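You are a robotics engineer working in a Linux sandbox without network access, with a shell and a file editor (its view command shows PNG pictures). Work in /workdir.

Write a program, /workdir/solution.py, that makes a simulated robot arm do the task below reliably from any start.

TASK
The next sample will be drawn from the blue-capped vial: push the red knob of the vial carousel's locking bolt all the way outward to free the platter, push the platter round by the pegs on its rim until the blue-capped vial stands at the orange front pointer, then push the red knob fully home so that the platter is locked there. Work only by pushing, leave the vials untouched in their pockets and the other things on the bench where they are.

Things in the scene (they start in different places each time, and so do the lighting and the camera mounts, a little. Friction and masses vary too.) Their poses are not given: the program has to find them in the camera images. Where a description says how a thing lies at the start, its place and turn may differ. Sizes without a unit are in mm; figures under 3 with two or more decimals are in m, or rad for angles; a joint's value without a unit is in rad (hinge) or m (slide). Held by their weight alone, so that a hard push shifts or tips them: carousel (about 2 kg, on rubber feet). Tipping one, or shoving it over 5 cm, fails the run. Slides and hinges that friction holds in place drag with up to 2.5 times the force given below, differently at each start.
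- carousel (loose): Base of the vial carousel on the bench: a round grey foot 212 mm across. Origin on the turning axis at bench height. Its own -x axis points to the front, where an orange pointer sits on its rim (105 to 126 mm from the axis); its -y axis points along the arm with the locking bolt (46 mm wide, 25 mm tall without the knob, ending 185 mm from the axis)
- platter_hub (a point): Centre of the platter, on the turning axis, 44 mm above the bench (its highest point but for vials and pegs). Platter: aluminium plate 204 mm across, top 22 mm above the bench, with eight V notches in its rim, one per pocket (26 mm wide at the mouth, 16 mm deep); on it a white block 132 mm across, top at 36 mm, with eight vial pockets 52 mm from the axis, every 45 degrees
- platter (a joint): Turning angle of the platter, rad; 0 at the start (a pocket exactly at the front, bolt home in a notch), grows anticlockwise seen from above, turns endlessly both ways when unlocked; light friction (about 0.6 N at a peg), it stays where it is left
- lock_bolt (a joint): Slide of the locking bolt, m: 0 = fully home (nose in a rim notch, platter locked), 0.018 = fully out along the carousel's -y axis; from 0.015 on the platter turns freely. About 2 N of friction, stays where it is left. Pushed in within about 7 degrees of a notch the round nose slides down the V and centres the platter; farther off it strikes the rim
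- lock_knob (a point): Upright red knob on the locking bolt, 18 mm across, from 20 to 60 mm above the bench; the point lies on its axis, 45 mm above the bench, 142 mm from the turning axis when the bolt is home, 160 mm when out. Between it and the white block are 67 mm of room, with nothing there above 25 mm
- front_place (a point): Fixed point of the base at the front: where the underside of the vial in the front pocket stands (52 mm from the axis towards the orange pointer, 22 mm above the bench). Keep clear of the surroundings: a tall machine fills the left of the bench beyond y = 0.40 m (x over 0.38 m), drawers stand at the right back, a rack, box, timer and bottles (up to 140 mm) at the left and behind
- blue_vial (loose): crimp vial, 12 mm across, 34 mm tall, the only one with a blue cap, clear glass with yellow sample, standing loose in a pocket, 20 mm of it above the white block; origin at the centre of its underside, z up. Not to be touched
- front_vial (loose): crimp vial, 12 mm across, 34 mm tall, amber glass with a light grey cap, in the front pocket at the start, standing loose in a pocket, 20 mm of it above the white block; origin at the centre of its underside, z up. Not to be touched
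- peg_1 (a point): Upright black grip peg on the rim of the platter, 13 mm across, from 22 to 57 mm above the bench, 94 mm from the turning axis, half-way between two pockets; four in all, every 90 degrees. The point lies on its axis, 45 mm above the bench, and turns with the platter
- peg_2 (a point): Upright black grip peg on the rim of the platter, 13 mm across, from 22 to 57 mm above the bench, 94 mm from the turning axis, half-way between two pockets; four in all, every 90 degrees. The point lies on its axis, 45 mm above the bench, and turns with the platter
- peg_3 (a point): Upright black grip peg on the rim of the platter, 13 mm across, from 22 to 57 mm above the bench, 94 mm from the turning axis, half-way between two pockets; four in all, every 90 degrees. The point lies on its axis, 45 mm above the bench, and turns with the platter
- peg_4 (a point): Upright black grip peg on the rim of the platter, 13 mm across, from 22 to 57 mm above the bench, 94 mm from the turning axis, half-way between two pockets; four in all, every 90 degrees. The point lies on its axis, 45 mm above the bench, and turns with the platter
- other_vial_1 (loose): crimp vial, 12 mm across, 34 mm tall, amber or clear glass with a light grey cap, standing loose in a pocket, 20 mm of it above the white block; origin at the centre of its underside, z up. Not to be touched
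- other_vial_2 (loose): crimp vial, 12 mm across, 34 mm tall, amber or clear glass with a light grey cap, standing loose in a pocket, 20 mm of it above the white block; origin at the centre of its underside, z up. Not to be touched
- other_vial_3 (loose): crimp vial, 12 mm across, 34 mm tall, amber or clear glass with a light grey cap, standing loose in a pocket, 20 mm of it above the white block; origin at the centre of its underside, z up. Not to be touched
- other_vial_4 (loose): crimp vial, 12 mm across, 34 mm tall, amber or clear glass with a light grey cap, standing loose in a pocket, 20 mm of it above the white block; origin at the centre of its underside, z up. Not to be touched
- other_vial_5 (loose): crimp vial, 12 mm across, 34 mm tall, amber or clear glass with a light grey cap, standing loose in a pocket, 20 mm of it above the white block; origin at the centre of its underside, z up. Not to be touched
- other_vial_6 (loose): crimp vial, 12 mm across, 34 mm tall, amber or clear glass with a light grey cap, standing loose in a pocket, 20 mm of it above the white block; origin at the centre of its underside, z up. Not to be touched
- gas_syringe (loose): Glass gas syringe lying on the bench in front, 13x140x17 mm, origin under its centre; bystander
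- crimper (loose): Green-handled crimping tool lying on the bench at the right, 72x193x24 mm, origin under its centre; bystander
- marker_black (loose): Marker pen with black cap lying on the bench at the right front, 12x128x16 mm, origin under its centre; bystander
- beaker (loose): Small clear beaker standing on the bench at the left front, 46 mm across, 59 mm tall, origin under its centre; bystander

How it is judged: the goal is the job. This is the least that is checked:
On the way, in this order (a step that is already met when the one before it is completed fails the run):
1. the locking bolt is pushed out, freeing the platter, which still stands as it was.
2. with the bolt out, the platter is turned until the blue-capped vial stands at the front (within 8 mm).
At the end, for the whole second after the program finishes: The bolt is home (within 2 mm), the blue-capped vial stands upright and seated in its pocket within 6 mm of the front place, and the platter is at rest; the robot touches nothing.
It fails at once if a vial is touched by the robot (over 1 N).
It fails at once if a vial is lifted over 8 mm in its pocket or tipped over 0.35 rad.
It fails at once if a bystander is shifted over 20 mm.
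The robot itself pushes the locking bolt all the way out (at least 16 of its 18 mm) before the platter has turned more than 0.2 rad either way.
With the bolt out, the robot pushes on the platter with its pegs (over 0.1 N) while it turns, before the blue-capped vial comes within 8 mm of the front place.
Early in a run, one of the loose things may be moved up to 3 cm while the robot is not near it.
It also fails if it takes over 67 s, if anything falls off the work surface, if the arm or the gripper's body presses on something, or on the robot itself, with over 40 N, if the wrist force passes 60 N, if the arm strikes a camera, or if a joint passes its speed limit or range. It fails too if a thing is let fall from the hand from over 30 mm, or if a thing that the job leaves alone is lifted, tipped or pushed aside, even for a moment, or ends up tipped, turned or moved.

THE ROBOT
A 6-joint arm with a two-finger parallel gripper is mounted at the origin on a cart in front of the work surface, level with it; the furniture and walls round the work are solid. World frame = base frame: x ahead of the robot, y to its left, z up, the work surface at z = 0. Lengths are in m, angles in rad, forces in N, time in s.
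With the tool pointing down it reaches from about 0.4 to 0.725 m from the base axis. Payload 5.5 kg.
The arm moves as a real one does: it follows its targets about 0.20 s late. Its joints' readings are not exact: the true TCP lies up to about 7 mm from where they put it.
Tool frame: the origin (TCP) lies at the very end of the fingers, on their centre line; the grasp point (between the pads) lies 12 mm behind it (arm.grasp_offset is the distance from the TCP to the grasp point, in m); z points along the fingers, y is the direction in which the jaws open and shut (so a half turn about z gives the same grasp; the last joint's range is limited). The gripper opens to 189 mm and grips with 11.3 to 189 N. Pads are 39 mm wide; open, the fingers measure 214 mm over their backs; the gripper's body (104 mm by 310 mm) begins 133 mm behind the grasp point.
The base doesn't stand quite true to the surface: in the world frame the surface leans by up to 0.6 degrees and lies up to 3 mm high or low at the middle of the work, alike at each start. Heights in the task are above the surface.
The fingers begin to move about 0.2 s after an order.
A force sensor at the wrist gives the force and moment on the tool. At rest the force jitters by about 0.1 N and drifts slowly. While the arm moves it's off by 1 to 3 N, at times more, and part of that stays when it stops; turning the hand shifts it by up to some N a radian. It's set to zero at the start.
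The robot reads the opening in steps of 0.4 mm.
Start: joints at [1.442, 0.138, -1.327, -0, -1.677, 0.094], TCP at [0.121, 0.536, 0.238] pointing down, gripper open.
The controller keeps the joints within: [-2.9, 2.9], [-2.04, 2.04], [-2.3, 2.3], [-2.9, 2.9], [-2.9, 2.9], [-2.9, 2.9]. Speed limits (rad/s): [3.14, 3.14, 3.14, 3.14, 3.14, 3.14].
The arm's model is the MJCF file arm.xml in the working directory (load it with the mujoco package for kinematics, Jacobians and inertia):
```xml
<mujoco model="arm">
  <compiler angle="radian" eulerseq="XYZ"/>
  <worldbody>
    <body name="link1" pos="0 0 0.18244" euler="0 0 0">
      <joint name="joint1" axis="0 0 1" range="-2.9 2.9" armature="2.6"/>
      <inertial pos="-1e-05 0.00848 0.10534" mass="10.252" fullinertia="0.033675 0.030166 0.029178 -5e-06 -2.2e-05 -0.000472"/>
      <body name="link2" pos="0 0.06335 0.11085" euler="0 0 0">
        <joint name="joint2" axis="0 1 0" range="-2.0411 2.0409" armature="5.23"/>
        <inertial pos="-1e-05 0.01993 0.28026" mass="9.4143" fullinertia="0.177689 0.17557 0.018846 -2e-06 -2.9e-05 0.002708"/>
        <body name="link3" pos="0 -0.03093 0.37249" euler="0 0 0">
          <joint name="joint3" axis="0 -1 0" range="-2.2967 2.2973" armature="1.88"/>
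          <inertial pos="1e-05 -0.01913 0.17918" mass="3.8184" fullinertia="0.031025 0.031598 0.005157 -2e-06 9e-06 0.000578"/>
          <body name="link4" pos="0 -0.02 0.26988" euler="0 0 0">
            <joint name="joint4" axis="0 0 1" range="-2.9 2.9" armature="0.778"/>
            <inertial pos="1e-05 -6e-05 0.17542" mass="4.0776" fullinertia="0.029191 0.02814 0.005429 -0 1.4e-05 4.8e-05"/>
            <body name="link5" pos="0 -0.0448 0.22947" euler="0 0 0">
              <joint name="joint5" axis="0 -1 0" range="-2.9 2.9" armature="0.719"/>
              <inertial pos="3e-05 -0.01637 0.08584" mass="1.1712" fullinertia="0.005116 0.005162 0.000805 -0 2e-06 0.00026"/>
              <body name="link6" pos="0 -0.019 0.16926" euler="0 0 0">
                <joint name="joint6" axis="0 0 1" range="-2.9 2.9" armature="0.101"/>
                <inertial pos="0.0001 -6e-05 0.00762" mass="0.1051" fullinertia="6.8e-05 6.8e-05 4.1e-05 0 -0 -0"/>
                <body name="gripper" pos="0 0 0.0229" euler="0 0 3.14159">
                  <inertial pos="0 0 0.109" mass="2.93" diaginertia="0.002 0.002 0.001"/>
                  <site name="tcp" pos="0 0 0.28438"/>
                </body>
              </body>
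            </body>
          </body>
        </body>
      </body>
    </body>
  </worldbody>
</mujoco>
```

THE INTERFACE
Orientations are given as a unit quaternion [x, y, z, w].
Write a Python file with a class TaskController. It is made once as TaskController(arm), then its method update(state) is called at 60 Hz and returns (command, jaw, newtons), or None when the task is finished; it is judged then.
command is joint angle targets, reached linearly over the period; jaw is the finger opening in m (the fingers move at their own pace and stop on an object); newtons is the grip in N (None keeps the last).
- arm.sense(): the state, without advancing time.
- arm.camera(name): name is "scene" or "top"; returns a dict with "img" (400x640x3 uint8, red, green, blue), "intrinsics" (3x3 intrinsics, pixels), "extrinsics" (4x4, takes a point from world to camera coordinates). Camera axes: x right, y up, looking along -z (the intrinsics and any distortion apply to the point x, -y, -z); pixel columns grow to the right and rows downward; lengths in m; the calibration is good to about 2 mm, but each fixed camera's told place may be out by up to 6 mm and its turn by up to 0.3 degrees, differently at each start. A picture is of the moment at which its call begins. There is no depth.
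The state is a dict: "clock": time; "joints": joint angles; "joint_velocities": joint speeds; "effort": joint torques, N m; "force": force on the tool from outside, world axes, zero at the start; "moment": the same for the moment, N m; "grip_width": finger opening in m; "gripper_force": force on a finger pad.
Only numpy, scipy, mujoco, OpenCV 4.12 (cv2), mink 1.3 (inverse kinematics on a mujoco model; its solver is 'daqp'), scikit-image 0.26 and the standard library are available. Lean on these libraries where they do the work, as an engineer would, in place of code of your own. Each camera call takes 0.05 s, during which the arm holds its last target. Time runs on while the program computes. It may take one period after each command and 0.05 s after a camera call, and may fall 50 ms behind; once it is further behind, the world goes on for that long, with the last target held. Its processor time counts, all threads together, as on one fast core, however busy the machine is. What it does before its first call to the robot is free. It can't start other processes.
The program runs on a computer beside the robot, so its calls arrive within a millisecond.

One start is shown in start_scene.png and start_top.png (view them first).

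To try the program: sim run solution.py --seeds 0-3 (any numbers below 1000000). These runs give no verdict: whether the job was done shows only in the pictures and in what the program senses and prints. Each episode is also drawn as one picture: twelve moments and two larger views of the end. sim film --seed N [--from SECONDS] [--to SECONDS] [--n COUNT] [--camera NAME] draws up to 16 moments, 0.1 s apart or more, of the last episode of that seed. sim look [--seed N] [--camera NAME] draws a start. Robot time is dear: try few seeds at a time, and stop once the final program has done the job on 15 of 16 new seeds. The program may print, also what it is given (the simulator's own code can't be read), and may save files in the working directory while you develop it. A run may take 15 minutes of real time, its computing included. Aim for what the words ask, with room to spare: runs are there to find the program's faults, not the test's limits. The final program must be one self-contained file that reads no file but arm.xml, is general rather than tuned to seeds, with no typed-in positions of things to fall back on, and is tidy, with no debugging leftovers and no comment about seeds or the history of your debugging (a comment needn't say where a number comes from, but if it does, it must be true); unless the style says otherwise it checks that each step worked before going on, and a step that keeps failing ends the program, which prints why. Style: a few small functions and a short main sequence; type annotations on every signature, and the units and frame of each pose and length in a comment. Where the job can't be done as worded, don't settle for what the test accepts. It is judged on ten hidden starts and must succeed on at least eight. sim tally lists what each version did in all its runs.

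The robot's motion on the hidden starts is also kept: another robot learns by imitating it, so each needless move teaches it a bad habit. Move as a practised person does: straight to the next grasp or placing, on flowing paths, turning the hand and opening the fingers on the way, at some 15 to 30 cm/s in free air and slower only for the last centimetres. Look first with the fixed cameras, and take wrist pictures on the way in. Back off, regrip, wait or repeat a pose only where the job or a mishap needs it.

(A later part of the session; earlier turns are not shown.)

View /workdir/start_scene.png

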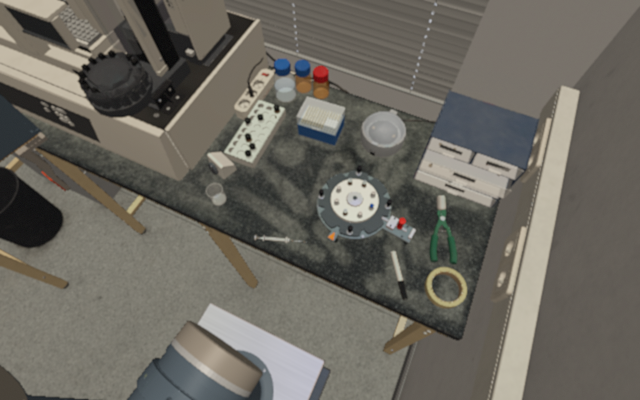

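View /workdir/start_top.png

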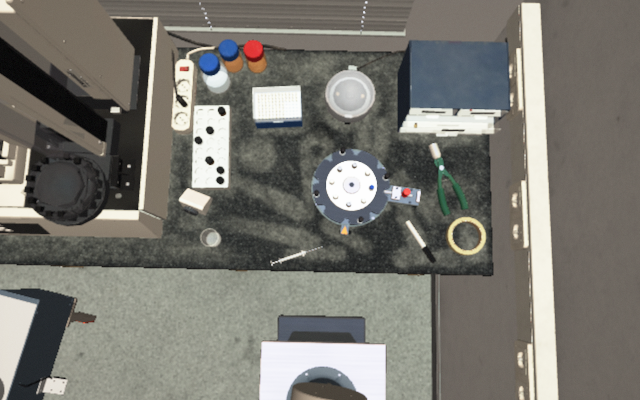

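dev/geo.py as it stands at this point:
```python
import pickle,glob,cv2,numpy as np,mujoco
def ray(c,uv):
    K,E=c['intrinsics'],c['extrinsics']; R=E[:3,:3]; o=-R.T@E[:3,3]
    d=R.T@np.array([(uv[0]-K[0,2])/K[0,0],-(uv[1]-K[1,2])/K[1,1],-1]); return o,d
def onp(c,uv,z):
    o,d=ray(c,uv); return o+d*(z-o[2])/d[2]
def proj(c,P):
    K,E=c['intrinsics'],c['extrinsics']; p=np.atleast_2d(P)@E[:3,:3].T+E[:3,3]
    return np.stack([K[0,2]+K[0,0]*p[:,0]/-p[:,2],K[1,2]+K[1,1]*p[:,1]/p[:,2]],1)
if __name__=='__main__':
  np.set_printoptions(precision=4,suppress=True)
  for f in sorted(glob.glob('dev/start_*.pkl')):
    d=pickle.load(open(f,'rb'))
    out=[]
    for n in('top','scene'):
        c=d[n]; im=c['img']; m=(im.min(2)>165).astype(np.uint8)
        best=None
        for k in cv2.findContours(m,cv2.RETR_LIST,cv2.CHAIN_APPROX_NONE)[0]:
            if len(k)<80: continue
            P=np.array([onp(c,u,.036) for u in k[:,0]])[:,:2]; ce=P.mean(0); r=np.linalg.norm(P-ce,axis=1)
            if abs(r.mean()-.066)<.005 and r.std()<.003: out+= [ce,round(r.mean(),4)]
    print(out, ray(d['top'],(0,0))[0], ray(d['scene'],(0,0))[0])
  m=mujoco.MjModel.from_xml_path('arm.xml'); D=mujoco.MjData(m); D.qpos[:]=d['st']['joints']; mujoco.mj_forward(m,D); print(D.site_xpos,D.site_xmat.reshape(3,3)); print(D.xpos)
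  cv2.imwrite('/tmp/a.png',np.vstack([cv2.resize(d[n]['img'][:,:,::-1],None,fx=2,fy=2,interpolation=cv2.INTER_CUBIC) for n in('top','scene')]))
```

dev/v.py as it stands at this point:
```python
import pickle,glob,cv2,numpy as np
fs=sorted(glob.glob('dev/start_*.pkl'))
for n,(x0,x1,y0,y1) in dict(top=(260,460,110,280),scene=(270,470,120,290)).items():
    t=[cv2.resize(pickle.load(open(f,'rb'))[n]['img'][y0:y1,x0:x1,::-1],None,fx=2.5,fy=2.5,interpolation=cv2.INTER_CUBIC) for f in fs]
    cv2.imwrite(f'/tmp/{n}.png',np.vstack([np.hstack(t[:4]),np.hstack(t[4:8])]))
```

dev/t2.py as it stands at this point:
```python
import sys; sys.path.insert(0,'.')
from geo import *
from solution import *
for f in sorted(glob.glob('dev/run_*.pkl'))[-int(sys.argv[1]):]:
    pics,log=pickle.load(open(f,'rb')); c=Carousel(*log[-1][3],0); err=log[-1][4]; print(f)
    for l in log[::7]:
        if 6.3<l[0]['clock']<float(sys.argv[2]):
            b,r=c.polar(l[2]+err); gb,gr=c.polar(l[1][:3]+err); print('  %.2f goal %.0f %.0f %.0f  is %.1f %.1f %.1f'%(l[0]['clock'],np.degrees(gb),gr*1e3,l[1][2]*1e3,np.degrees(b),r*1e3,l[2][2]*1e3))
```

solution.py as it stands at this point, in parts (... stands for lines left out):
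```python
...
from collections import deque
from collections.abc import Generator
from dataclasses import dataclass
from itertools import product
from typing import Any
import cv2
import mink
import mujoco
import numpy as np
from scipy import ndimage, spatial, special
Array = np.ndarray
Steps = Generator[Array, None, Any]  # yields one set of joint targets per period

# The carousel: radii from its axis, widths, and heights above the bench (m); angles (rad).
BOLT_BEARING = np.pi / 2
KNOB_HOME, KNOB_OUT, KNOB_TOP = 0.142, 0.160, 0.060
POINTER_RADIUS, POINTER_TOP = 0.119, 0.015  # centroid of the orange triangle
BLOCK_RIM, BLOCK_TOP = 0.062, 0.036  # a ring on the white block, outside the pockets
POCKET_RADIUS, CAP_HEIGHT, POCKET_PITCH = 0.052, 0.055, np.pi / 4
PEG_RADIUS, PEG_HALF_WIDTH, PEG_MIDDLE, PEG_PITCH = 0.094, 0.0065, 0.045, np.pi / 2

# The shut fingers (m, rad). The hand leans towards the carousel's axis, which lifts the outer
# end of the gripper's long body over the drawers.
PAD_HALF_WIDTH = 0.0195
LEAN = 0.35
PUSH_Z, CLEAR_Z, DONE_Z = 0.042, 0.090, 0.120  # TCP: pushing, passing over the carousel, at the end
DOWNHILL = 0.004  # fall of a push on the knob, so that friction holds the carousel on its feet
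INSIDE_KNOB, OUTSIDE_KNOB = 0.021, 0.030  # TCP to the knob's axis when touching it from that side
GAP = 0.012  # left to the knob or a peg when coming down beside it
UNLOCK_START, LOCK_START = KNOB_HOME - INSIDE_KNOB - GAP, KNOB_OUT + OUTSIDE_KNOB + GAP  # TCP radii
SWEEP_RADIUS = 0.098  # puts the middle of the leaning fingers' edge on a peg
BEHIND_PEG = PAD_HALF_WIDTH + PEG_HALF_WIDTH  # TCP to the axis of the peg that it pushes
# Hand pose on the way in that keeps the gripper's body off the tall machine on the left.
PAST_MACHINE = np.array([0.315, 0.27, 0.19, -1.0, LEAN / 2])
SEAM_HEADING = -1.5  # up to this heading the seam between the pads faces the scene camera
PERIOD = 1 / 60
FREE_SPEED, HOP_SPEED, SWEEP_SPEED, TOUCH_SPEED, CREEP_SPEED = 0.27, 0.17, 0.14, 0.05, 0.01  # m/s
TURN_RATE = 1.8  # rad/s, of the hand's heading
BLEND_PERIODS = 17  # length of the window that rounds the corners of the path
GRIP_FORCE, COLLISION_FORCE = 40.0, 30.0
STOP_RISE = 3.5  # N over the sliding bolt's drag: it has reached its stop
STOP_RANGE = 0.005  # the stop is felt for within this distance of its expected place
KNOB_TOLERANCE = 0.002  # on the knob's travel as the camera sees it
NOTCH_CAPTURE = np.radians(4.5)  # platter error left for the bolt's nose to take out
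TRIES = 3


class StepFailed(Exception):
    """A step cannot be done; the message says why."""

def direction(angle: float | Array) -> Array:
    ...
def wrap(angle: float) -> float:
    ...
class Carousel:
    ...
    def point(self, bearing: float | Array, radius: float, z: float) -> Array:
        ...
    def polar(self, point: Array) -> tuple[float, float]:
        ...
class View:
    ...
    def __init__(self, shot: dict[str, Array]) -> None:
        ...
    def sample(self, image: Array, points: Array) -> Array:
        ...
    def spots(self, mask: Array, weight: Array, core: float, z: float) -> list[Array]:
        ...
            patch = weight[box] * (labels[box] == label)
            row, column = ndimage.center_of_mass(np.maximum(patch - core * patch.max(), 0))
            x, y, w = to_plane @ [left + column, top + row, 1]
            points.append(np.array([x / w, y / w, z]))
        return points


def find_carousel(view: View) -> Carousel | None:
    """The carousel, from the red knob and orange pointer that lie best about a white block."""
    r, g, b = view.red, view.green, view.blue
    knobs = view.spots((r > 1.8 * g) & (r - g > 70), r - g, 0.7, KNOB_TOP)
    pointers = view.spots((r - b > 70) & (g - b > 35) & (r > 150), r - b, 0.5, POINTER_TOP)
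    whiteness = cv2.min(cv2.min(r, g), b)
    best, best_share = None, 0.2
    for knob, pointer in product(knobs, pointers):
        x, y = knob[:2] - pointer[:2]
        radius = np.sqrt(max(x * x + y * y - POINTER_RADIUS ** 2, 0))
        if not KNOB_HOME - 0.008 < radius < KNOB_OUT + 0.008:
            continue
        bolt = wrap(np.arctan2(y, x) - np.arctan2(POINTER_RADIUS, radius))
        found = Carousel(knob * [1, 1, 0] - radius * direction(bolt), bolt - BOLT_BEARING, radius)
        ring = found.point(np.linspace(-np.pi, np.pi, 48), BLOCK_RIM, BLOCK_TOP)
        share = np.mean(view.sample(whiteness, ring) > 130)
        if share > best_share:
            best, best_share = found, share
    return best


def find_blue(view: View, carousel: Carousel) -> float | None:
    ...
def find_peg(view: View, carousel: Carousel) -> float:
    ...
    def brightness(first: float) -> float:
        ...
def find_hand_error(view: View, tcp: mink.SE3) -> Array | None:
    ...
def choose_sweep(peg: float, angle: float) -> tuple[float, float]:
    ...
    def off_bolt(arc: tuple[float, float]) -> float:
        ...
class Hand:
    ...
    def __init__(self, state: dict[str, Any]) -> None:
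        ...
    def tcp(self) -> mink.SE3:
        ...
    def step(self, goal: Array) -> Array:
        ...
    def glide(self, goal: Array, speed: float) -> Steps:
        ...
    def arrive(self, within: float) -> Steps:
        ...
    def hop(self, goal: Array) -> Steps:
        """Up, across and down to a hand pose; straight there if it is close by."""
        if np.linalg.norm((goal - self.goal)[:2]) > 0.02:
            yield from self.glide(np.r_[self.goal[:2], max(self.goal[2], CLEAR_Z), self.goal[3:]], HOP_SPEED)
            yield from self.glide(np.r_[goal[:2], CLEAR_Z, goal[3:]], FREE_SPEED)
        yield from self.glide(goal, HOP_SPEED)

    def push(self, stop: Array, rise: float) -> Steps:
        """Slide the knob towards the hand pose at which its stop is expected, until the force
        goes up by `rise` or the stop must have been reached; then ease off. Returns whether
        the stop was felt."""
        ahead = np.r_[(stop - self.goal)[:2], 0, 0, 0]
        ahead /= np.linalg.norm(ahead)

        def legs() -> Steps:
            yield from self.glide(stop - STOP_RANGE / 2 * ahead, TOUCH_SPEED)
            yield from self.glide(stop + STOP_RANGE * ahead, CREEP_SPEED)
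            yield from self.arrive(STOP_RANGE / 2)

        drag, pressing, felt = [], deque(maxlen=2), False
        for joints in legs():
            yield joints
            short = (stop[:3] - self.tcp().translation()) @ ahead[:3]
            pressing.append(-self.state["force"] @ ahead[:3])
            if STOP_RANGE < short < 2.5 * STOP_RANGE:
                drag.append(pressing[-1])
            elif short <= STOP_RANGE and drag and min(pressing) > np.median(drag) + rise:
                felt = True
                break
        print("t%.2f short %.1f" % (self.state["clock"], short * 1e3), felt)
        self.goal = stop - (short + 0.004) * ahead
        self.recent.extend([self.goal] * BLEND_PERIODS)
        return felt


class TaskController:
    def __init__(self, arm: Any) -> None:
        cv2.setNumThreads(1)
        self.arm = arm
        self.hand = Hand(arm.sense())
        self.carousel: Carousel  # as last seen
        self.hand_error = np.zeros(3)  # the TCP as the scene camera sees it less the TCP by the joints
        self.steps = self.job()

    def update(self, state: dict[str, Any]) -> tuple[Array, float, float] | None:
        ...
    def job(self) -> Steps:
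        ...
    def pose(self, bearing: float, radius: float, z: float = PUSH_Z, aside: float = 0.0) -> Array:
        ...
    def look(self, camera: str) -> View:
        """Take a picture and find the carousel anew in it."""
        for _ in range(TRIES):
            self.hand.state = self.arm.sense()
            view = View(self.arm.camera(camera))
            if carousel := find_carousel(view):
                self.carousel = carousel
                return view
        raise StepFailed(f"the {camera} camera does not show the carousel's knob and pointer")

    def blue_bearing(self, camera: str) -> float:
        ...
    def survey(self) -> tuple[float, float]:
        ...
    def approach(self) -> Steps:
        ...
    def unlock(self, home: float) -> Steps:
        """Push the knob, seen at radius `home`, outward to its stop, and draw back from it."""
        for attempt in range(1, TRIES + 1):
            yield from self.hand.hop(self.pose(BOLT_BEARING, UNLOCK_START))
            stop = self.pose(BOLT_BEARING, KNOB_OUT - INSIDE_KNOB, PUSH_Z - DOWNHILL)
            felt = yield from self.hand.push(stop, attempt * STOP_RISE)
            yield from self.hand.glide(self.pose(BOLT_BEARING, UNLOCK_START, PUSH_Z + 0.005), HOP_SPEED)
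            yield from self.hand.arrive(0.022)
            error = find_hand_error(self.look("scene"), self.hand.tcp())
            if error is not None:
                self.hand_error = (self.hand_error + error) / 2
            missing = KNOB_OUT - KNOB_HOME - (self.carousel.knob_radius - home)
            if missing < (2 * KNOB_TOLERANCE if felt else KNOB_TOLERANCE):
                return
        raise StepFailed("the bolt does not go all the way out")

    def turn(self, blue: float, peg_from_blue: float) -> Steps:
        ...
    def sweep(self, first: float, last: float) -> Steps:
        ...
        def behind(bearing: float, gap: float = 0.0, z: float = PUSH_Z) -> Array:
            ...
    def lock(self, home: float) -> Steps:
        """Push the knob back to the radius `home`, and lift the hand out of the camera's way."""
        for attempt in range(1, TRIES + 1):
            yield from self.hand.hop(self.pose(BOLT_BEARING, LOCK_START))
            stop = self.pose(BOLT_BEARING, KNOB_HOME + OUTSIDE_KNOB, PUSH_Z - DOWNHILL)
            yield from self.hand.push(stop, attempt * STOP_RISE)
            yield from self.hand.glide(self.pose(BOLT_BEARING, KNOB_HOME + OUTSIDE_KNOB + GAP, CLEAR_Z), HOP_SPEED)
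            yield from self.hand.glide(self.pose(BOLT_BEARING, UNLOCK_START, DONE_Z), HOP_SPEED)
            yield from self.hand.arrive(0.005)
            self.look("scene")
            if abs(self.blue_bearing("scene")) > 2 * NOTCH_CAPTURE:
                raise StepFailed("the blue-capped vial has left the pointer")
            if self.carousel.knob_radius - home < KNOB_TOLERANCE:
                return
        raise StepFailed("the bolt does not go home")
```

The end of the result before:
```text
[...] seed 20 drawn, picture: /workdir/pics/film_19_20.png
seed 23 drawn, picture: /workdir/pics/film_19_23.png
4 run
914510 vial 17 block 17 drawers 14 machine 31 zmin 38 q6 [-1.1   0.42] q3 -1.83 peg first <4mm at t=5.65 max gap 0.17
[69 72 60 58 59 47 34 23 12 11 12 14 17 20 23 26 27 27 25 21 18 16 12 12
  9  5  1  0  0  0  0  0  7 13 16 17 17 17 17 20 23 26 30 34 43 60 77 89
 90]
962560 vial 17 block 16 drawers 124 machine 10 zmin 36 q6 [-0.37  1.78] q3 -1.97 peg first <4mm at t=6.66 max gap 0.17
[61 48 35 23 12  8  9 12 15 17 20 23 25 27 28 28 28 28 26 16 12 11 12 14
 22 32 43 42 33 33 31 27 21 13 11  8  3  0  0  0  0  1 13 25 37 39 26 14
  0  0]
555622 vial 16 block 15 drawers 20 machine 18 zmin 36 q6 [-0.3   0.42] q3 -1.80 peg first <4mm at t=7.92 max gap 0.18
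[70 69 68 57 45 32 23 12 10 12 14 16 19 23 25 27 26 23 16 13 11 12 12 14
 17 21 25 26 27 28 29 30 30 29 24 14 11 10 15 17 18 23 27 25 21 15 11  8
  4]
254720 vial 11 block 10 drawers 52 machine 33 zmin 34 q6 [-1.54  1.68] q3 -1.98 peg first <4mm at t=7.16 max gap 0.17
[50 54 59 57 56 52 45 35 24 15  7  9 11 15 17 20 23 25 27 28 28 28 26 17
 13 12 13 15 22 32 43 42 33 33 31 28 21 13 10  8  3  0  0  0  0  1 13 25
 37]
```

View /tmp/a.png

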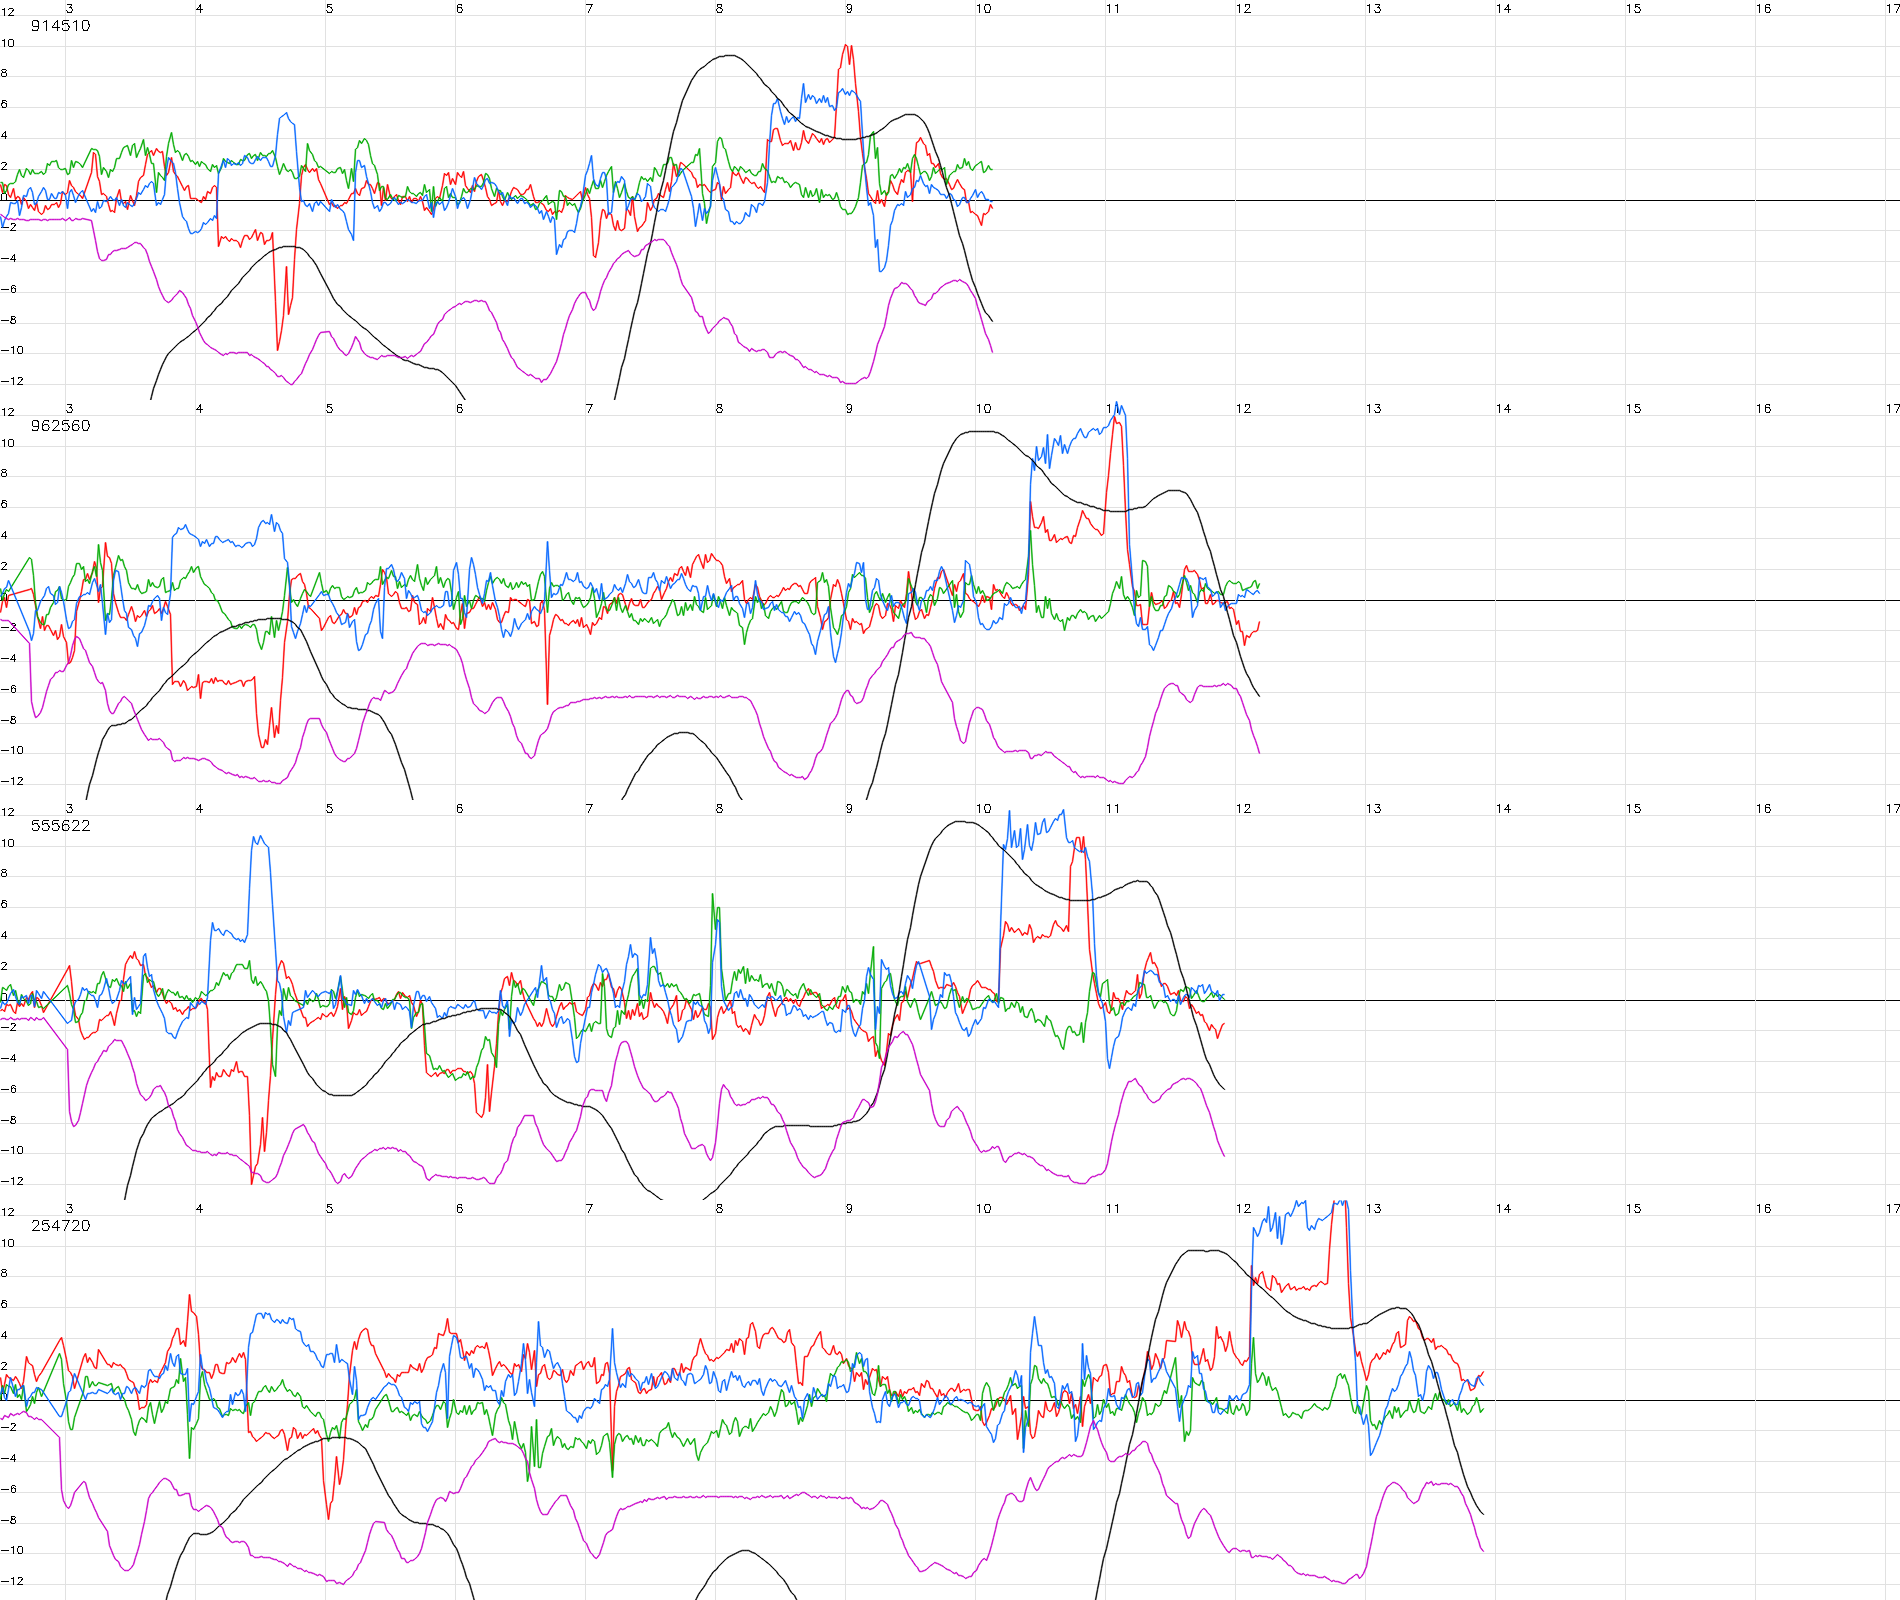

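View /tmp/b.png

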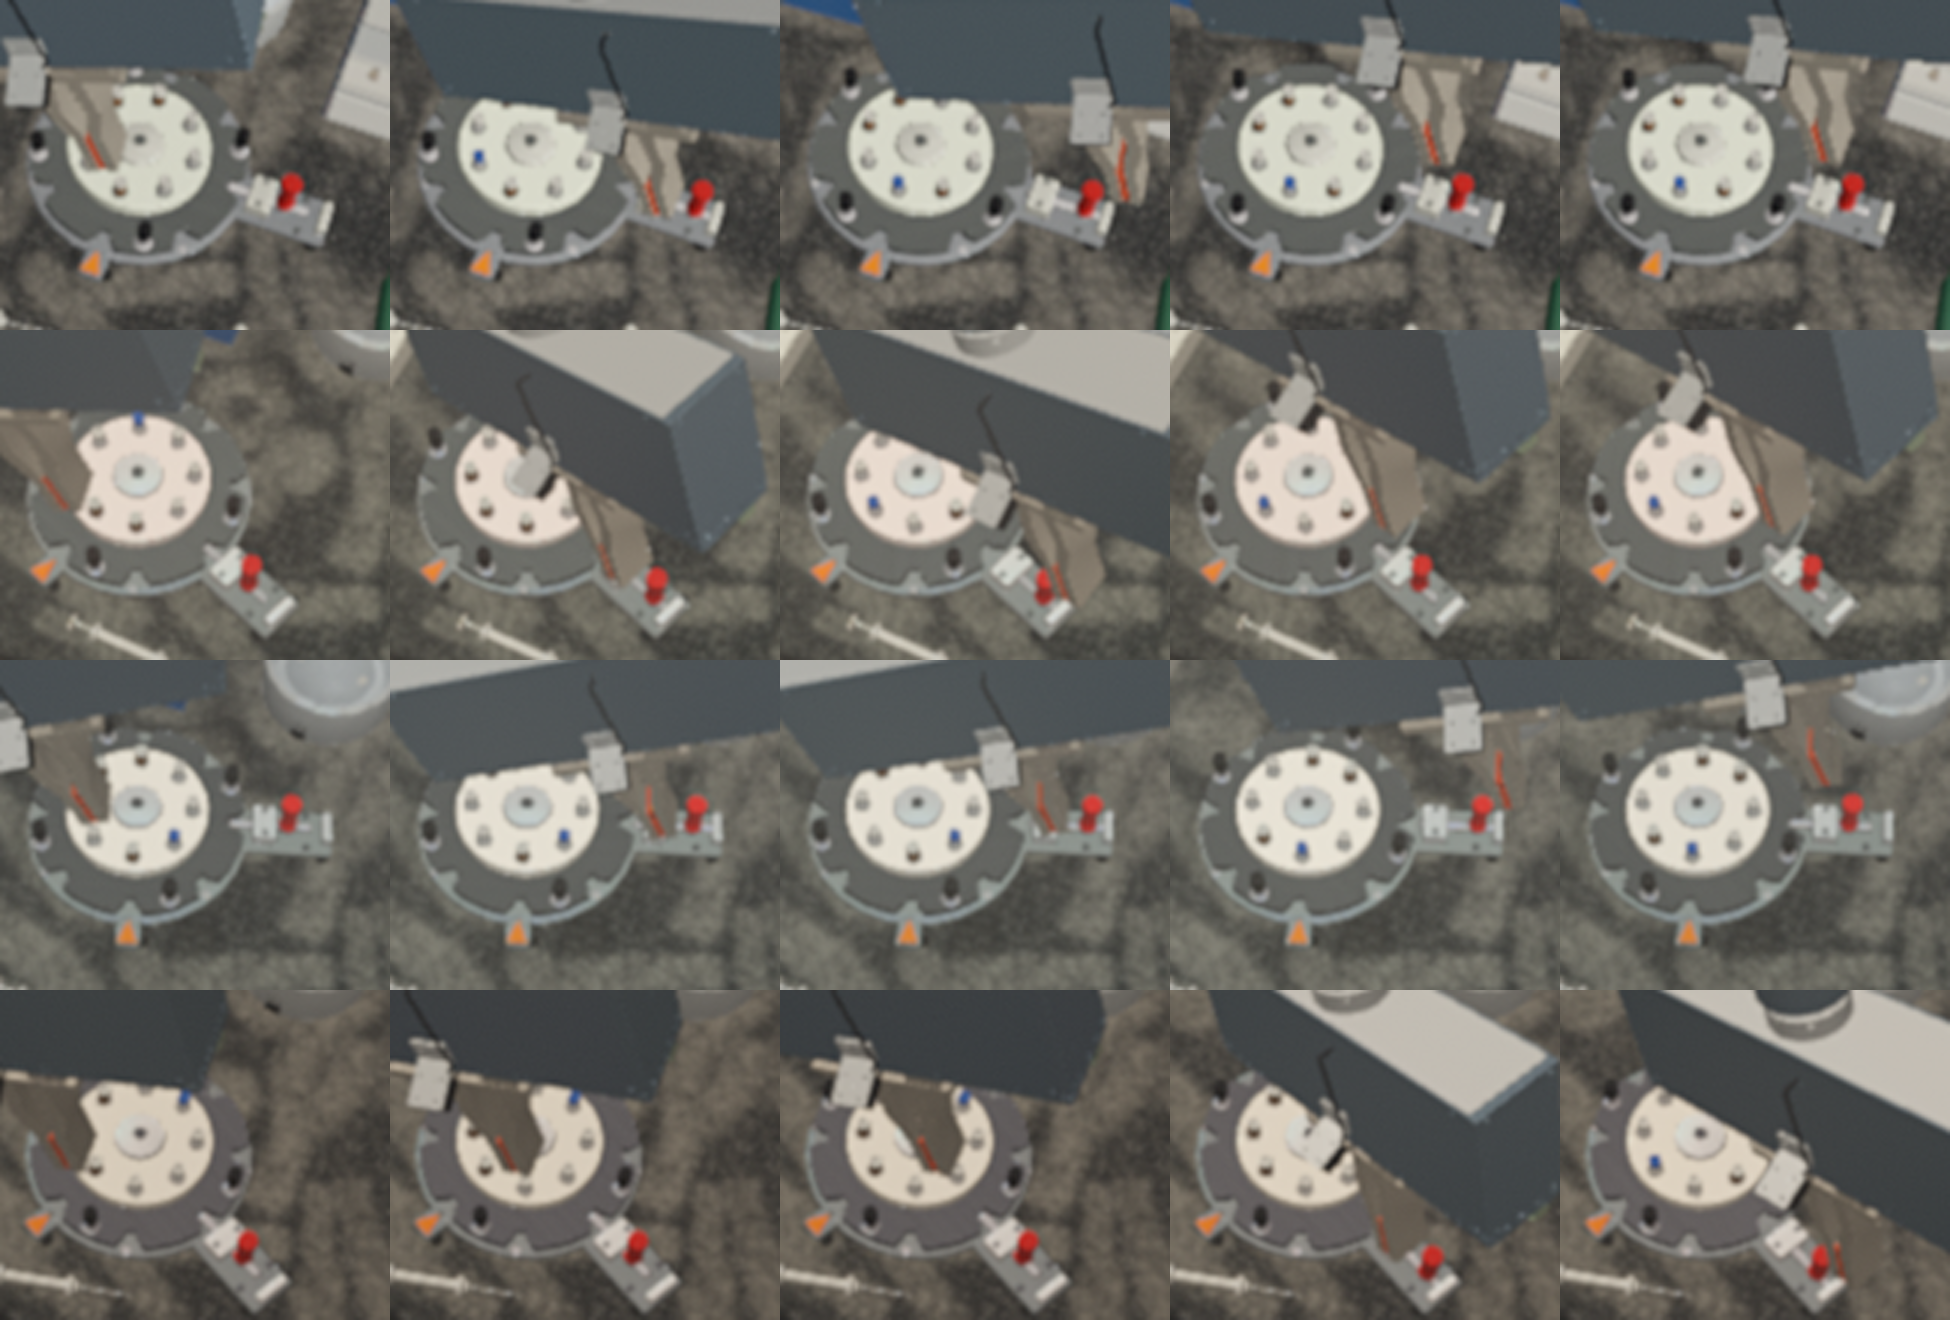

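```bash
cd /workdir; cat > dev/t2.py <<'E'
import sys; sys.path.insert(0,'.')
from geo import *
from solution import *
np.set_printoptions(precision=2,suppress=True,linewidth=200)
for tag,a,b,t0 in(('555622',4.05,4.66,4.05),('555622',5.7,6.35,5.7),('914510',4.1,4.8,4.1),('575717',3.8,4.5,3.78)):
    pics,log=pickle.load(open(glob.glob(f'dev/run_*{tag}.pkl')[0],'rb')); c=Carousel(*log[200][3],0); err=log[200][4]; print(tag)
    o=direction(c.front+np.pi/2); R=np.array([o,np.cross([0,0,1],o),[0,0,1]])
    base=[l[0] for l in log if t0-.08<l[0]['clock']<t0+.01]; F0=np.mean([s['force'] for s in base],0); M0=np.mean([s['moment'] for s in base],0)
    for l in log[::2]:
        if a<l[0]['clock']<b:
            F=R@(l[0]['force']-F0); M=R@(l[0]['moment']-M0)
            print('  %.2f'%l[0]['clock'],R@(l[2]+err-c.centre)*1e3,F,M)
E
python dev/t2.py
```

```text
555622
  4.08 [120.43   0.64  41.59] [ 0.17  0.11 -0.02] [ 0.02 -0.03  0.02]
  4.12 [121.98   0.41  40.92] [-5.44  0.43  4.17] [0.3  0.91 0.13]
  4.15 [123.45   0.21  40.28] [-4.94  0.57  4.82] [0.29 0.8  0.11]
  4.18 [124.96  -0.08  39.65] [-4.68  0.79  4.92] [0.38 0.77 0.17]
  4.22 [126.47  -0.48  38.97] [-4.27  1.6   4.49] [0.45 0.78 0.17]
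  4.25 [127.97  -0.93  38.28] [-4.66  1.52  4.8 ] [0.5  0.75 0.2 ]
  4.28 [129.43  -1.35  37.65] [-4.23  1.54  4.64] [0.53 0.72 0.22]
  4.32 [130.8   -1.82  37.05] [-3.76  2.18  4.24] [0.56 0.72 0.23]
  4.35 [132.04  -2.28  36.49] [-4.36  2.17  4.08] [0.6  0.72 0.24]
  4.38 [133.12  -2.67  36.02] [-4.73  1.91  4.04] [0.6  0.73 0.25]
  4.42 [134.03  -3.    35.64] [-7.26  2.44  7.55] [0.81 1.33 0.32]
  4.45 [134.69  -3.04  35.53] [-11.17   0.93  10.92] [0.33 2.1  0.14]
  4.48 [135.3   -3.04  35.56] [-10.38   0.79  10.39] [0.32 1.97 0.15]
  4.52 [135.67  -3.03  35.55] [-7.4   0.87 10.72] [0.38 1.56 0.15]
  4.55 [135.64  -3.04  35.55] [-8.37  0.42 10.3 ] [0.29 1.6  0.12]
  4.58 [135.53  -2.97  35.58] [-4.64 -1.93  8.58] [-0.42  0.6  -0.13]
  4.62 [135.34  -2.74  35.71] [ 0.61 -5.15  3.6 ] [-1.15 -0.38 -0.4 ]
  4.65 [134.79  -2.25  35.85] [ 2.49 -0.83  1.36] [-0.14 -0.53 -0.03]
555622
  5.73 [134.77  -2.94  35.89] [0.17 0.47 0.59] [ 0.02 -0.06 -0.01]
  5.77 [135.52  -2.56  36.04] [-2.75 -0.91  0.88] [-0.6   0.96 -0.27]
  5.80 [135.78  -2.54  35.94] [-4.71 -2.88  0.82] [-0.95  1.23 -0.38]
  5.83 [136.2   -2.49  35.95] [-4.61 -3.74  0.26] [-1.16  1.3  -0.47]
  5.87 [136.7   -2.46  36.02] [-4.72 -3.76 -0.52] [-1.14  1.3  -0.48]
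  5.90 [137.16  -2.49  36.03] [-4.48 -3.9  -0.62] [-1.14  1.3  -0.47]
  5.93 [137.6   -2.42  36.03] [-4.32 -4.09 -0.45] [-1.3   1.29 -0.52]
  5.97 [138.02  -2.42  36.02] [-4.55 -4.17  0.16] [-1.31  1.26 -0.54]
  6.00 [138.4   -2.42  36.01] [-4.36 -4.51  0.01] [-1.31  1.26 -0.53]
  6.03 [138.75  -2.43  36.01] [-4.25 -4.28  0.23] [-1.32  1.27 -0.53]
  6.07 [139.14  -2.4   36.04] [-4.4  -4.    0.05] [-1.33  1.26 -0.54]
  6.10 [139.48  -2.43  36.  ] [-4.58 -3.93  0.1 ] [-1.34  1.28 -0.55]
  6.13 [139.83  -2.43  36.01] [-4.62 -4.22  0.42] [-1.33  1.26 -0.55]
  6.17 [140.14  -2.42  35.99] [-7.06 -3.61  0.03] [-1.19  1.96 -0.48]
  6.20 [140.4   -2.27  36.01] [-7.41 -2.53 -0.07] [-0.92  2.04 -0.39]
  6.23 [140.71  -2.08  36.03] [-6.1  -1.62 -0.58] [-0.75  1.96 -0.3 ]
  6.27 [140.68  -1.98  36.05] [-7.02 -1.83 -0.12] [-0.78  1.75 -0.32]
  6.30 [140.68  -1.98  36.06] [-4.09 -3.   -0.19] [-0.89  1.38 -0.38]
  6.33 [140.39  -1.73  36.11] [-0.63 -0.81 -0.07] [-0.32  0.26 -0.13]
914510
  4.13 [115.3   0.9  44. ] [0.72 0.03 0.35] [ 0.01 -0.05 -0.02]
  4.17 [116.91   0.77  43.04] [ 0.7  -0.02  0.45] [ 0.02 -0.07  0.  ]
  4.20 [118.43   0.79  42.33] [-2.48 -0.16  3.95] [ 0.02  0.52 -0.01]
  4.23 [119.98   0.77  41.75] [-2.52  0.2   3.76] [0.05 0.51 0.02]
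  4.27 [121.59   0.81  41.29] [-2.84  0.11  4.23] [0.08 0.49 0.04]
  4.30 [123.27   0.78  40.85] [-2.76  0.19  4.02] [0.09 0.48 0.04]
  4.33 [124.95   0.74  40.45] [-2.9   0.05  4.12] [0.14 0.47 0.05]
  4.37 [126.65   0.68  40.11] [-2.74  0.27  4.06] [0.14 0.46 0.07]
  4.40 [128.35   0.61  39.75] [-2.44  0.69  4.41] [0.18 0.45 0.08]
  4.43 [129.94   0.55  39.46] [-2.55  0.44  4.06] [0.19 0.44 0.07]
  4.47 [131.41   0.47  39.14] [-2.04  0.7   4.34] [0.22 0.42 0.07]
  4.50 [132.75   0.43  38.92] [-2.21  0.8   4.26] [0.23 0.42 0.08]
  4.53 [133.9    0.33  38.7 ] [-3.01  0.65  4.45] [0.24 0.41 0.09]
  4.57 [134.89   0.28  38.54] [-2.74  0.73  4.16] [0.25 0.4  0.11]
  4.60 [135.69   0.22  38.41] [-2.24  0.93  3.85] [0.25 0.43 0.1 ]
  4.63 [136.21   0.26  38.31] [-9.9  -0.07  5.9 ] [0.03 2.31 0.03]
  4.67 [136.66   0.28  38.28] [-8.59 -0.29  7.14] [-0.02  1.84  0.01]
  4.70 [136.92   0.29  38.28] [-4.43 -0.33  7.36] [0.01 1.08 0.02]
  4.73 [136.88   0.27  38.24] [-6.99 -0.26  6.78] [0.01 1.46 0.02]
  4.77 [136.82   0.3   38.26] [-3.98 -0.89  6.57] [-0.15  0.76 -0.06]
575717
  3.81 [116.77   1.08  42.91] [ 0.04  0.27 -0.06] [-0.01 -0.04 -0.  ]
  3.84 [118.34   0.95  42.24] [0.17 0.35 0.2 ] [0.01 0.   0.  ]
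  3.88 [119.76   0.95  41.68] [-4.31 -0.    4.67] [-0.06  0.78 -0.04]
  3.91 [121.16   0.96  41.23] [-4.94  0.38  5.1 ] [ 0.    0.79 -0.01]
  3.94 [122.62   0.95  40.79] [-5.03  0.36  4.52] [0.03 0.82 0.01]
  3.98 [124.3    0.91  40.46] [-5.42  0.21  4.82] [ 0.02  0.78 -0.01]
  4.01 [126.05   0.86  40.16] [-4.73  0.12  5.29] [0.07 0.73 0.02]
  4.04 [127.74   0.81  39.85] [-5.21  0.37  5.22] [0.1  0.74 0.06]
  4.08 [129.32   0.73  39.56] [-4.83 -0.04  5.13] [0.14 0.76 0.06]
  4.11 [130.82   0.66  39.28] [-4.58  0.13  4.62] [0.18 0.74 0.08]
  4.14 [132.2    0.58  39.03] [-4.38  0.51  4.87] [0.19 0.7  0.08]
  4.17 [133.39   0.51  38.82] [-4.23  0.51  4.78] [0.23 0.7  0.09]
  4.21 [134.43   0.44  38.64] [-4.32  0.49  4.69] [0.27 0.68 0.11]
  4.24 [135.31   0.35  38.5 ] [-4.17  0.74  4.61] [0.26 0.73 0.12]
  4.28 [136.03   0.27  38.33] [-4.55  1.3   4.45] [0.3  0.74 0.14]
  4.31 [136.69   0.23  38.24] [-4.36  1.55  5.19] [0.34 0.73 0.14]
  4.34 [137.19   0.17  38.16] [-5.26  1.52  5.46] [0.38 1.06 0.17]
  4.38 [137.53   0.23  38.09] [-12.22   0.8    7.68] [0.24 2.49 0.1 ]
  4.41 [137.87   0.21  38.05] [-11.1    0.67   9.22] [0.16 2.07 0.06]
  4.44 [138.05   0.15  38.04] [-7.3  -0.08  8.95] [0.1  1.35 0.03]
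  4.47 [138.03   0.15  38.02] [-9.43  0.11  8.36] [0.13 1.67 0.06]
```

```bash
cd /workdir; python - <<'E'
s=open('solution.py').read()
def rep(a,b):
    global s
    assert s.count(a)==1,a
    s=s.replace(a,b)
rep("PUSH_Z, CLEAR_Z, DONE_Z = 0.042,","PUSH_Z, CLEAR_Z, DONE_Z = 0.046,")
rep("DOWNHILL = 0.004","DOWNHILL = 0.003")
rep("np.radians(4.5)","np.radians(5.5)")
rep("> 2 * NOTCH_CAPTURE","> POCKET_PITCH / 4")
rep('''then ease off. Returns whether
        the stop was felt."""''','''then ease off."""''')
rep("drag, pressing, felt = [], deque(maxlen=2), False","drag, pressing = [], deque(maxlen=2)")
rep("                felt = True\n","")
rep(", felt)",")")
rep("        return felt\n","")
rep("felt = yield from","yield from")
rep('''            missing = KNOB_OUT - KNOB_HOME - (self.carousel.knob_radius - home)
            if missing < (2 * KNOB_TOLERANCE if felt else KNOB_TOLERANCE):
''','''            if self.carousel.knob_radius - home > KNOB_OUT - KNOB_HOME - KNOB_TOLERANCE:
''')
rep('''BLOCK_RIM, BLOCK_TOP = 0.062, 0.036  # a ring on the white block, outside the pockets
''','''BLOCK_RING, BLOCK_TOP = 0.061, 0.036  # on the white block, outside the pockets
PLATE_RING, PLATE_TOP = 0.079, 0.022  # on the darker plate, between block and notches
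''')
rep('''def find_carousel(view: View) -> Carousel | None:
    """The carousel, from the red knob and orange pointer that lie best about a white block."""''','''def find_carousel(view: View, earlier: Carousel | None) -> Carousel | None:
    """The carousel, from the red knob and orange pointer that lie best about a white block on a
    darker plate; if it was seen earlier, near that place."""''')
rep('''    whiteness = cv2.min(cv2.min(r, g), b)
    best, best_share = None, 0.2
''','''    bearings = np.linspace(-np.pi, np.pi, 48)
    best, best_share = None, 0.2
''')
rep('''        ring = found.point(np.linspace(-np.pi, np.pi, 48), BLOCK_RIM, BLOCK_TOP)
        share = np.mean(view.sample(whiteness, ring) > 130)
''','''        if earlier and np.linalg.norm(found.centre - earlier.centre) > 0.06:
            continue
        block = view.sample(g, found.point(bearings, BLOCK_RING, BLOCK_TOP))
        plate = view.sample(g, found.point(bearings, PLATE_RING, PLATE_TOP))
        share = np.mean(block > plate + 50)
        print("   share %.2f" % share)
''')
rep("find_carousel(view):","find_carousel(view, self.carousel):")
rep("self.carousel: Carousel  # as last seen","self.carousel: Carousel | None = None  # as last seen")
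open('solution.py','w').write(s)
E
cat > dev/t3.py <<'E'
import sys,io,contextlib; sys.path.insert(0,'.')
from geo import *
from solution import *
def go(c):
    b=io.StringIO()
    with contextlib.redirect_stdout(b): r=find_carousel(View(c),None)
    return '/'.join(b.getvalue().split()[1::2]) or '-'
for f in sorted(glob.glob('dev/start_*.pkl')):
    d=pickle.load(open(f,'rb')); print(go(d['top']),go(d['scene']))
for f in sorted(glob.glob('dev/run_*.pkl')):
    print(*[go(c) for n,st,c in pickle.load(open(f,'rb'))[0]])
E
python dev/t3.py; sed -i "s/    if len(sys.argv)>2.*/    print('      at t',o[o[:,[1,4,5]].argmin(0),0].round(2))/" dev/clear.py; python dev/clear.py 4
cat > dev/t2.py <<'E'
import sys; sys.path.insert(0,'.')
from geo import *
from solution import *
for f in sorted(glob.glob('dev/run_*.pkl'))[-1:]:
    pics,log=pickle.load(open(f,'rb')); c=Carousel(*log[-1][3],0); err=log[-1][4]; print(f); h=Hand(log[0][0])
    for l in log[::5]:
        if 8.3<l[0]['clock']<11:
            h.state=l[0]; y=h.tcp().rotation().as_matrix()[:,1]; hd=np.arctan2(y[1],y[0]); p=l[2]+err-c.centre
            print('  %.2f heading %.1f lean %.1f along %.1f aside %.1f z %.1f'%(l[0]['clock'],np.degrees(hd-c.front),np.degrees(np.arcsin(y[2])),p@direction(hd)*1e3,p@direction(hd+np.pi/2)*1e3,p[2]*1e3),np.round(l[0]['joint_velocities'],2))
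E
python dev/t2.py
```

```text
0.00/1.00 0.10/0.98
0.02/0.04/0.06/0.10/1.00 0.96
0.02/1.00 0.06/0.96
0.02/1.00 0.98
0.02/1.00 1.00
0.02/1.00 0.98
0.02/1.00 0.90/0.33
0.02/0.00/1.00 0.92/0.35
0.02/1.00 0.42 0.50 0.50 0.50 - - -
0.02/1.00 0.69 0.65 0.92 0.96 0.96
0.04/1.00 0.02/1.00 0.81 0.62/0.29 0.94/0.42 0.23/0.94 0.21/0.94
0.02/1.00 0.02/1.00 0.81 0.50 - 0.62 0.62
0.04/1.00 0.04/1.00 0.73 0.58 0.65 0.77 0.77
0.02/0.96 0.02/0.96 0.81 0.65/0.21 0.83/0.25 0.15/0.96 0.12/0.96
0.02/1.00 0.02/1.00 0.85 0.71 0.65 0.83 0.27/0.90 0.27/0.90
0.02/1.00 0.02/1.00 0.96 0.81 0.52 0.52 0.65 0.65
0.04/0.00/1.00 0.04/0.00/1.00 0.94 0.79 0.69 0.73 0.92 0.08/0.92 0.92
0.00/1.00 0.00/1.00 0.96 0.02/0.00/0.73 0.75 0.75 0.52 0.52 0.65 0.65
914510 vial 17 block 17 drawers 14 machine 31 zmin 38 q6 [-1.1   0.42] q3 -1.83 peg first <4mm at t=5.65 max gap 0.17
      at t [6.57 6.45 1.  ]
962560 vial 17 block 16 drawers 124 machine 10 zmin 36 q6 [-0.37  1.78] q3 -1.97 peg first <4mm at t=6.66 max gap 0.17
      at t [8.16 8.69 2.23]
555622 vial 16 block 15 drawers 20 machine 18 zmin 36 q6 [-0.3   0.42] q3 -1.80 peg first <4mm at t=7.92 max gap 0.18
      at t [ 8.2 10.2  2.3]
254720 vial 11 block 10 drawers 52 machine 33 zmin 34 q6 [-1.54  1.68] q3 -1.98 peg first <4mm at t=7.16 max gap 0.17
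      at t [9.29 9.16 1.02]
dev/run_1799219610809254720.pkl
  8.34 heading 112.1 lean 19.7 along 96.5 aside -27.4 z 39.0 [-0.02 -0.25 -0.29 -0.17  0.51 -1.31]
  8.43 heading 118.9 lean 19.6 along 95.7 aside -27.2 z 38.9 [-0.06 -0.24 -0.27 -0.12  0.52 -1.35]
  8.51 heading 125.8 lean 19.6 along 95.3 aside -26.9 z 38.8 [-0.08 -0.23 -0.24 -0.06  0.52 -1.39]
  8.59 heading 132.5 lean 19.5 along 95.0 aside -26.7 z 38.8 [-0.1  -0.21 -0.22 -0.    0.53 -1.44]
  8.68 heading 139.5 lean 19.7 along 96.1 aside -26.8 z 39.3 [-0.12 -0.19 -0.19  0.    0.51 -1.5 ]
  8.76 heading 146.3 lean 19.8 along 97.0 aside -27.2 z 39.9 [-0.14 -0.16 -0.15  0.16  0.49 -1.56]
  8.84 heading 153.1 lean 19.8 along 96.9 aside -27.2 z 39.9 [-0.16 -0.14 -0.1   0.25  0.47 -1.63]
  8.93 heading 159.9 lean 19.7 along 96.7 aside -27.2 z 39.8 [-0.17 -0.1  -0.06  0.34  0.42 -1.71]
  9.01 heading 166.7 lean 19.6 along 96.3 aside -27.3 z 39.7 [-0.18 -0.07 -0.02  0.44  0.37 -1.78]
  9.09 heading 173.5 lean 19.6 along 95.7 aside -27.5 z 39.1 [-0.19 -0.04  0.    0.52  0.31 -1.85]
  9.18 heading 180.3 lean 19.3 along 92.9 aside -28.8 z 36.3 [-0.2   0.    0.    0.6   0.23 -1.91]
  9.26 heading 187.0 lean 19.0 along 89.8 aside -29.3 z 34.2 [-0.2   0.    0.09  0.65  0.14 -1.92]
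  9.34 heading 193.2 lean 19.1 along 89.8 aside -28.4 z 35.1 [-0.17  0.04  0.12  0.57  0.07 -1.62]
  9.43 heading 197.7 lean 19.2 along 90.3 aside -27.9 z 35.7 [-0.11  0.04  0.09  0.37  0.02 -1.02]
  9.51 heading 200.2 lean 19.3 along 90.9 aside -27.6 z 36.0 [-0.05  0.02  0.05  0.19  0.01 -0.53]
  9.59 heading 201.5 lean 19.4 along 91.2 aside -27.6 z 36.2 [-0.03  0.01  0.02  0.09  0.   -0.25]
  9.68 heading 202.1 lean 19.5 along 92.5 aside -27.2 z 37.2 [-0.01  0.01  0.04  0.05  0.01 -0.12]
  9.76 heading 202.3 lean 19.7 along 94.4 aside -26.8 z 38.8 [-0.    0.    0.03  0.03  0.   -0.05]
  9.84 heading 202.4 lean 19.8 along 95.7 aside -26.5 z 40.0 [-0.    0.    0.02  0.01  0.   -0.02]
  9.93 heading 202.5 lean 19.9 along 96.5 aside -26.3 z 40.8 [-0.   -0.    0.01  0.01  0.   -0.01]
  10.01 heading 202.5 lean 20.0 along 97.5 aside -26.4 z 41.7 [-0.02  0.    0.03  0.02  0.   -0.03]
  10.09 heading 202.5 lean 20.1 along 98.9 aside -27.6 z 44.1 [-0.05 -0.02  0.08  0.02 -0.12 -0.06]
  10.18 heading 202.5 lean 20.0 along 98.0 aside -29.5 z 50.1 [-0.04 -0.1   0.14  0.02 -0.26 -0.05]
  10.26 heading 202.4 lean 20.0 along 97.9 aside -30.8 z 61.1 [-0.01 -0.15  0.16 -0.   -0.29 -0.  ]
  10.34 heading 201.2 lean 20.0 along 97.4 aside -29.3 z 72.8 [ 0.03 -0.21  0.04 -0.14 -0.24  0.59]
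  10.43 heading 197.6 lean 20.2 along 96.8 aside -28.7 z 84.0 [ 0.16 -0.27 -0.04 -0.48 -0.17  1.37]
  10.51 heading 191.8 lean 20.4 along 94.8 aside -27.9 z 91.7 [ 0.24 -0.26 -0.22 -0.64 -0.2   1.91]
  10.59 heading 184.5 lean 20.1 along 89.3 aside -28.6 z 93.5 [ 0.26 -0.19 -0.22 -0.68 -0.27  2.15]
  10.68 heading 176.5 lean 19.9 along 85.5 aside -31.2 z 93.7 [ 0.24 -0.09 -0.15 -0.63 -0.35  2.19]
  10.76 heading 168.1 lean 19.7 along 84.5 aside -35.2 z 93.6 [ 0.19  0.   -0.06 -0.53 -0.42  2.14]
  10.84 heading 159.6 lean 19.7 along 87.2 aside -39.8 z 94.6 [ 0.13  0.07  0.   -0.43 -0.47  2.03]
  10.93 heading 151.1 lean 19.4 along 91.3 aside -47.1 z 91.4 [ 0.05  0.18  0.06 -0.29 -0.53  1.9 ]
```

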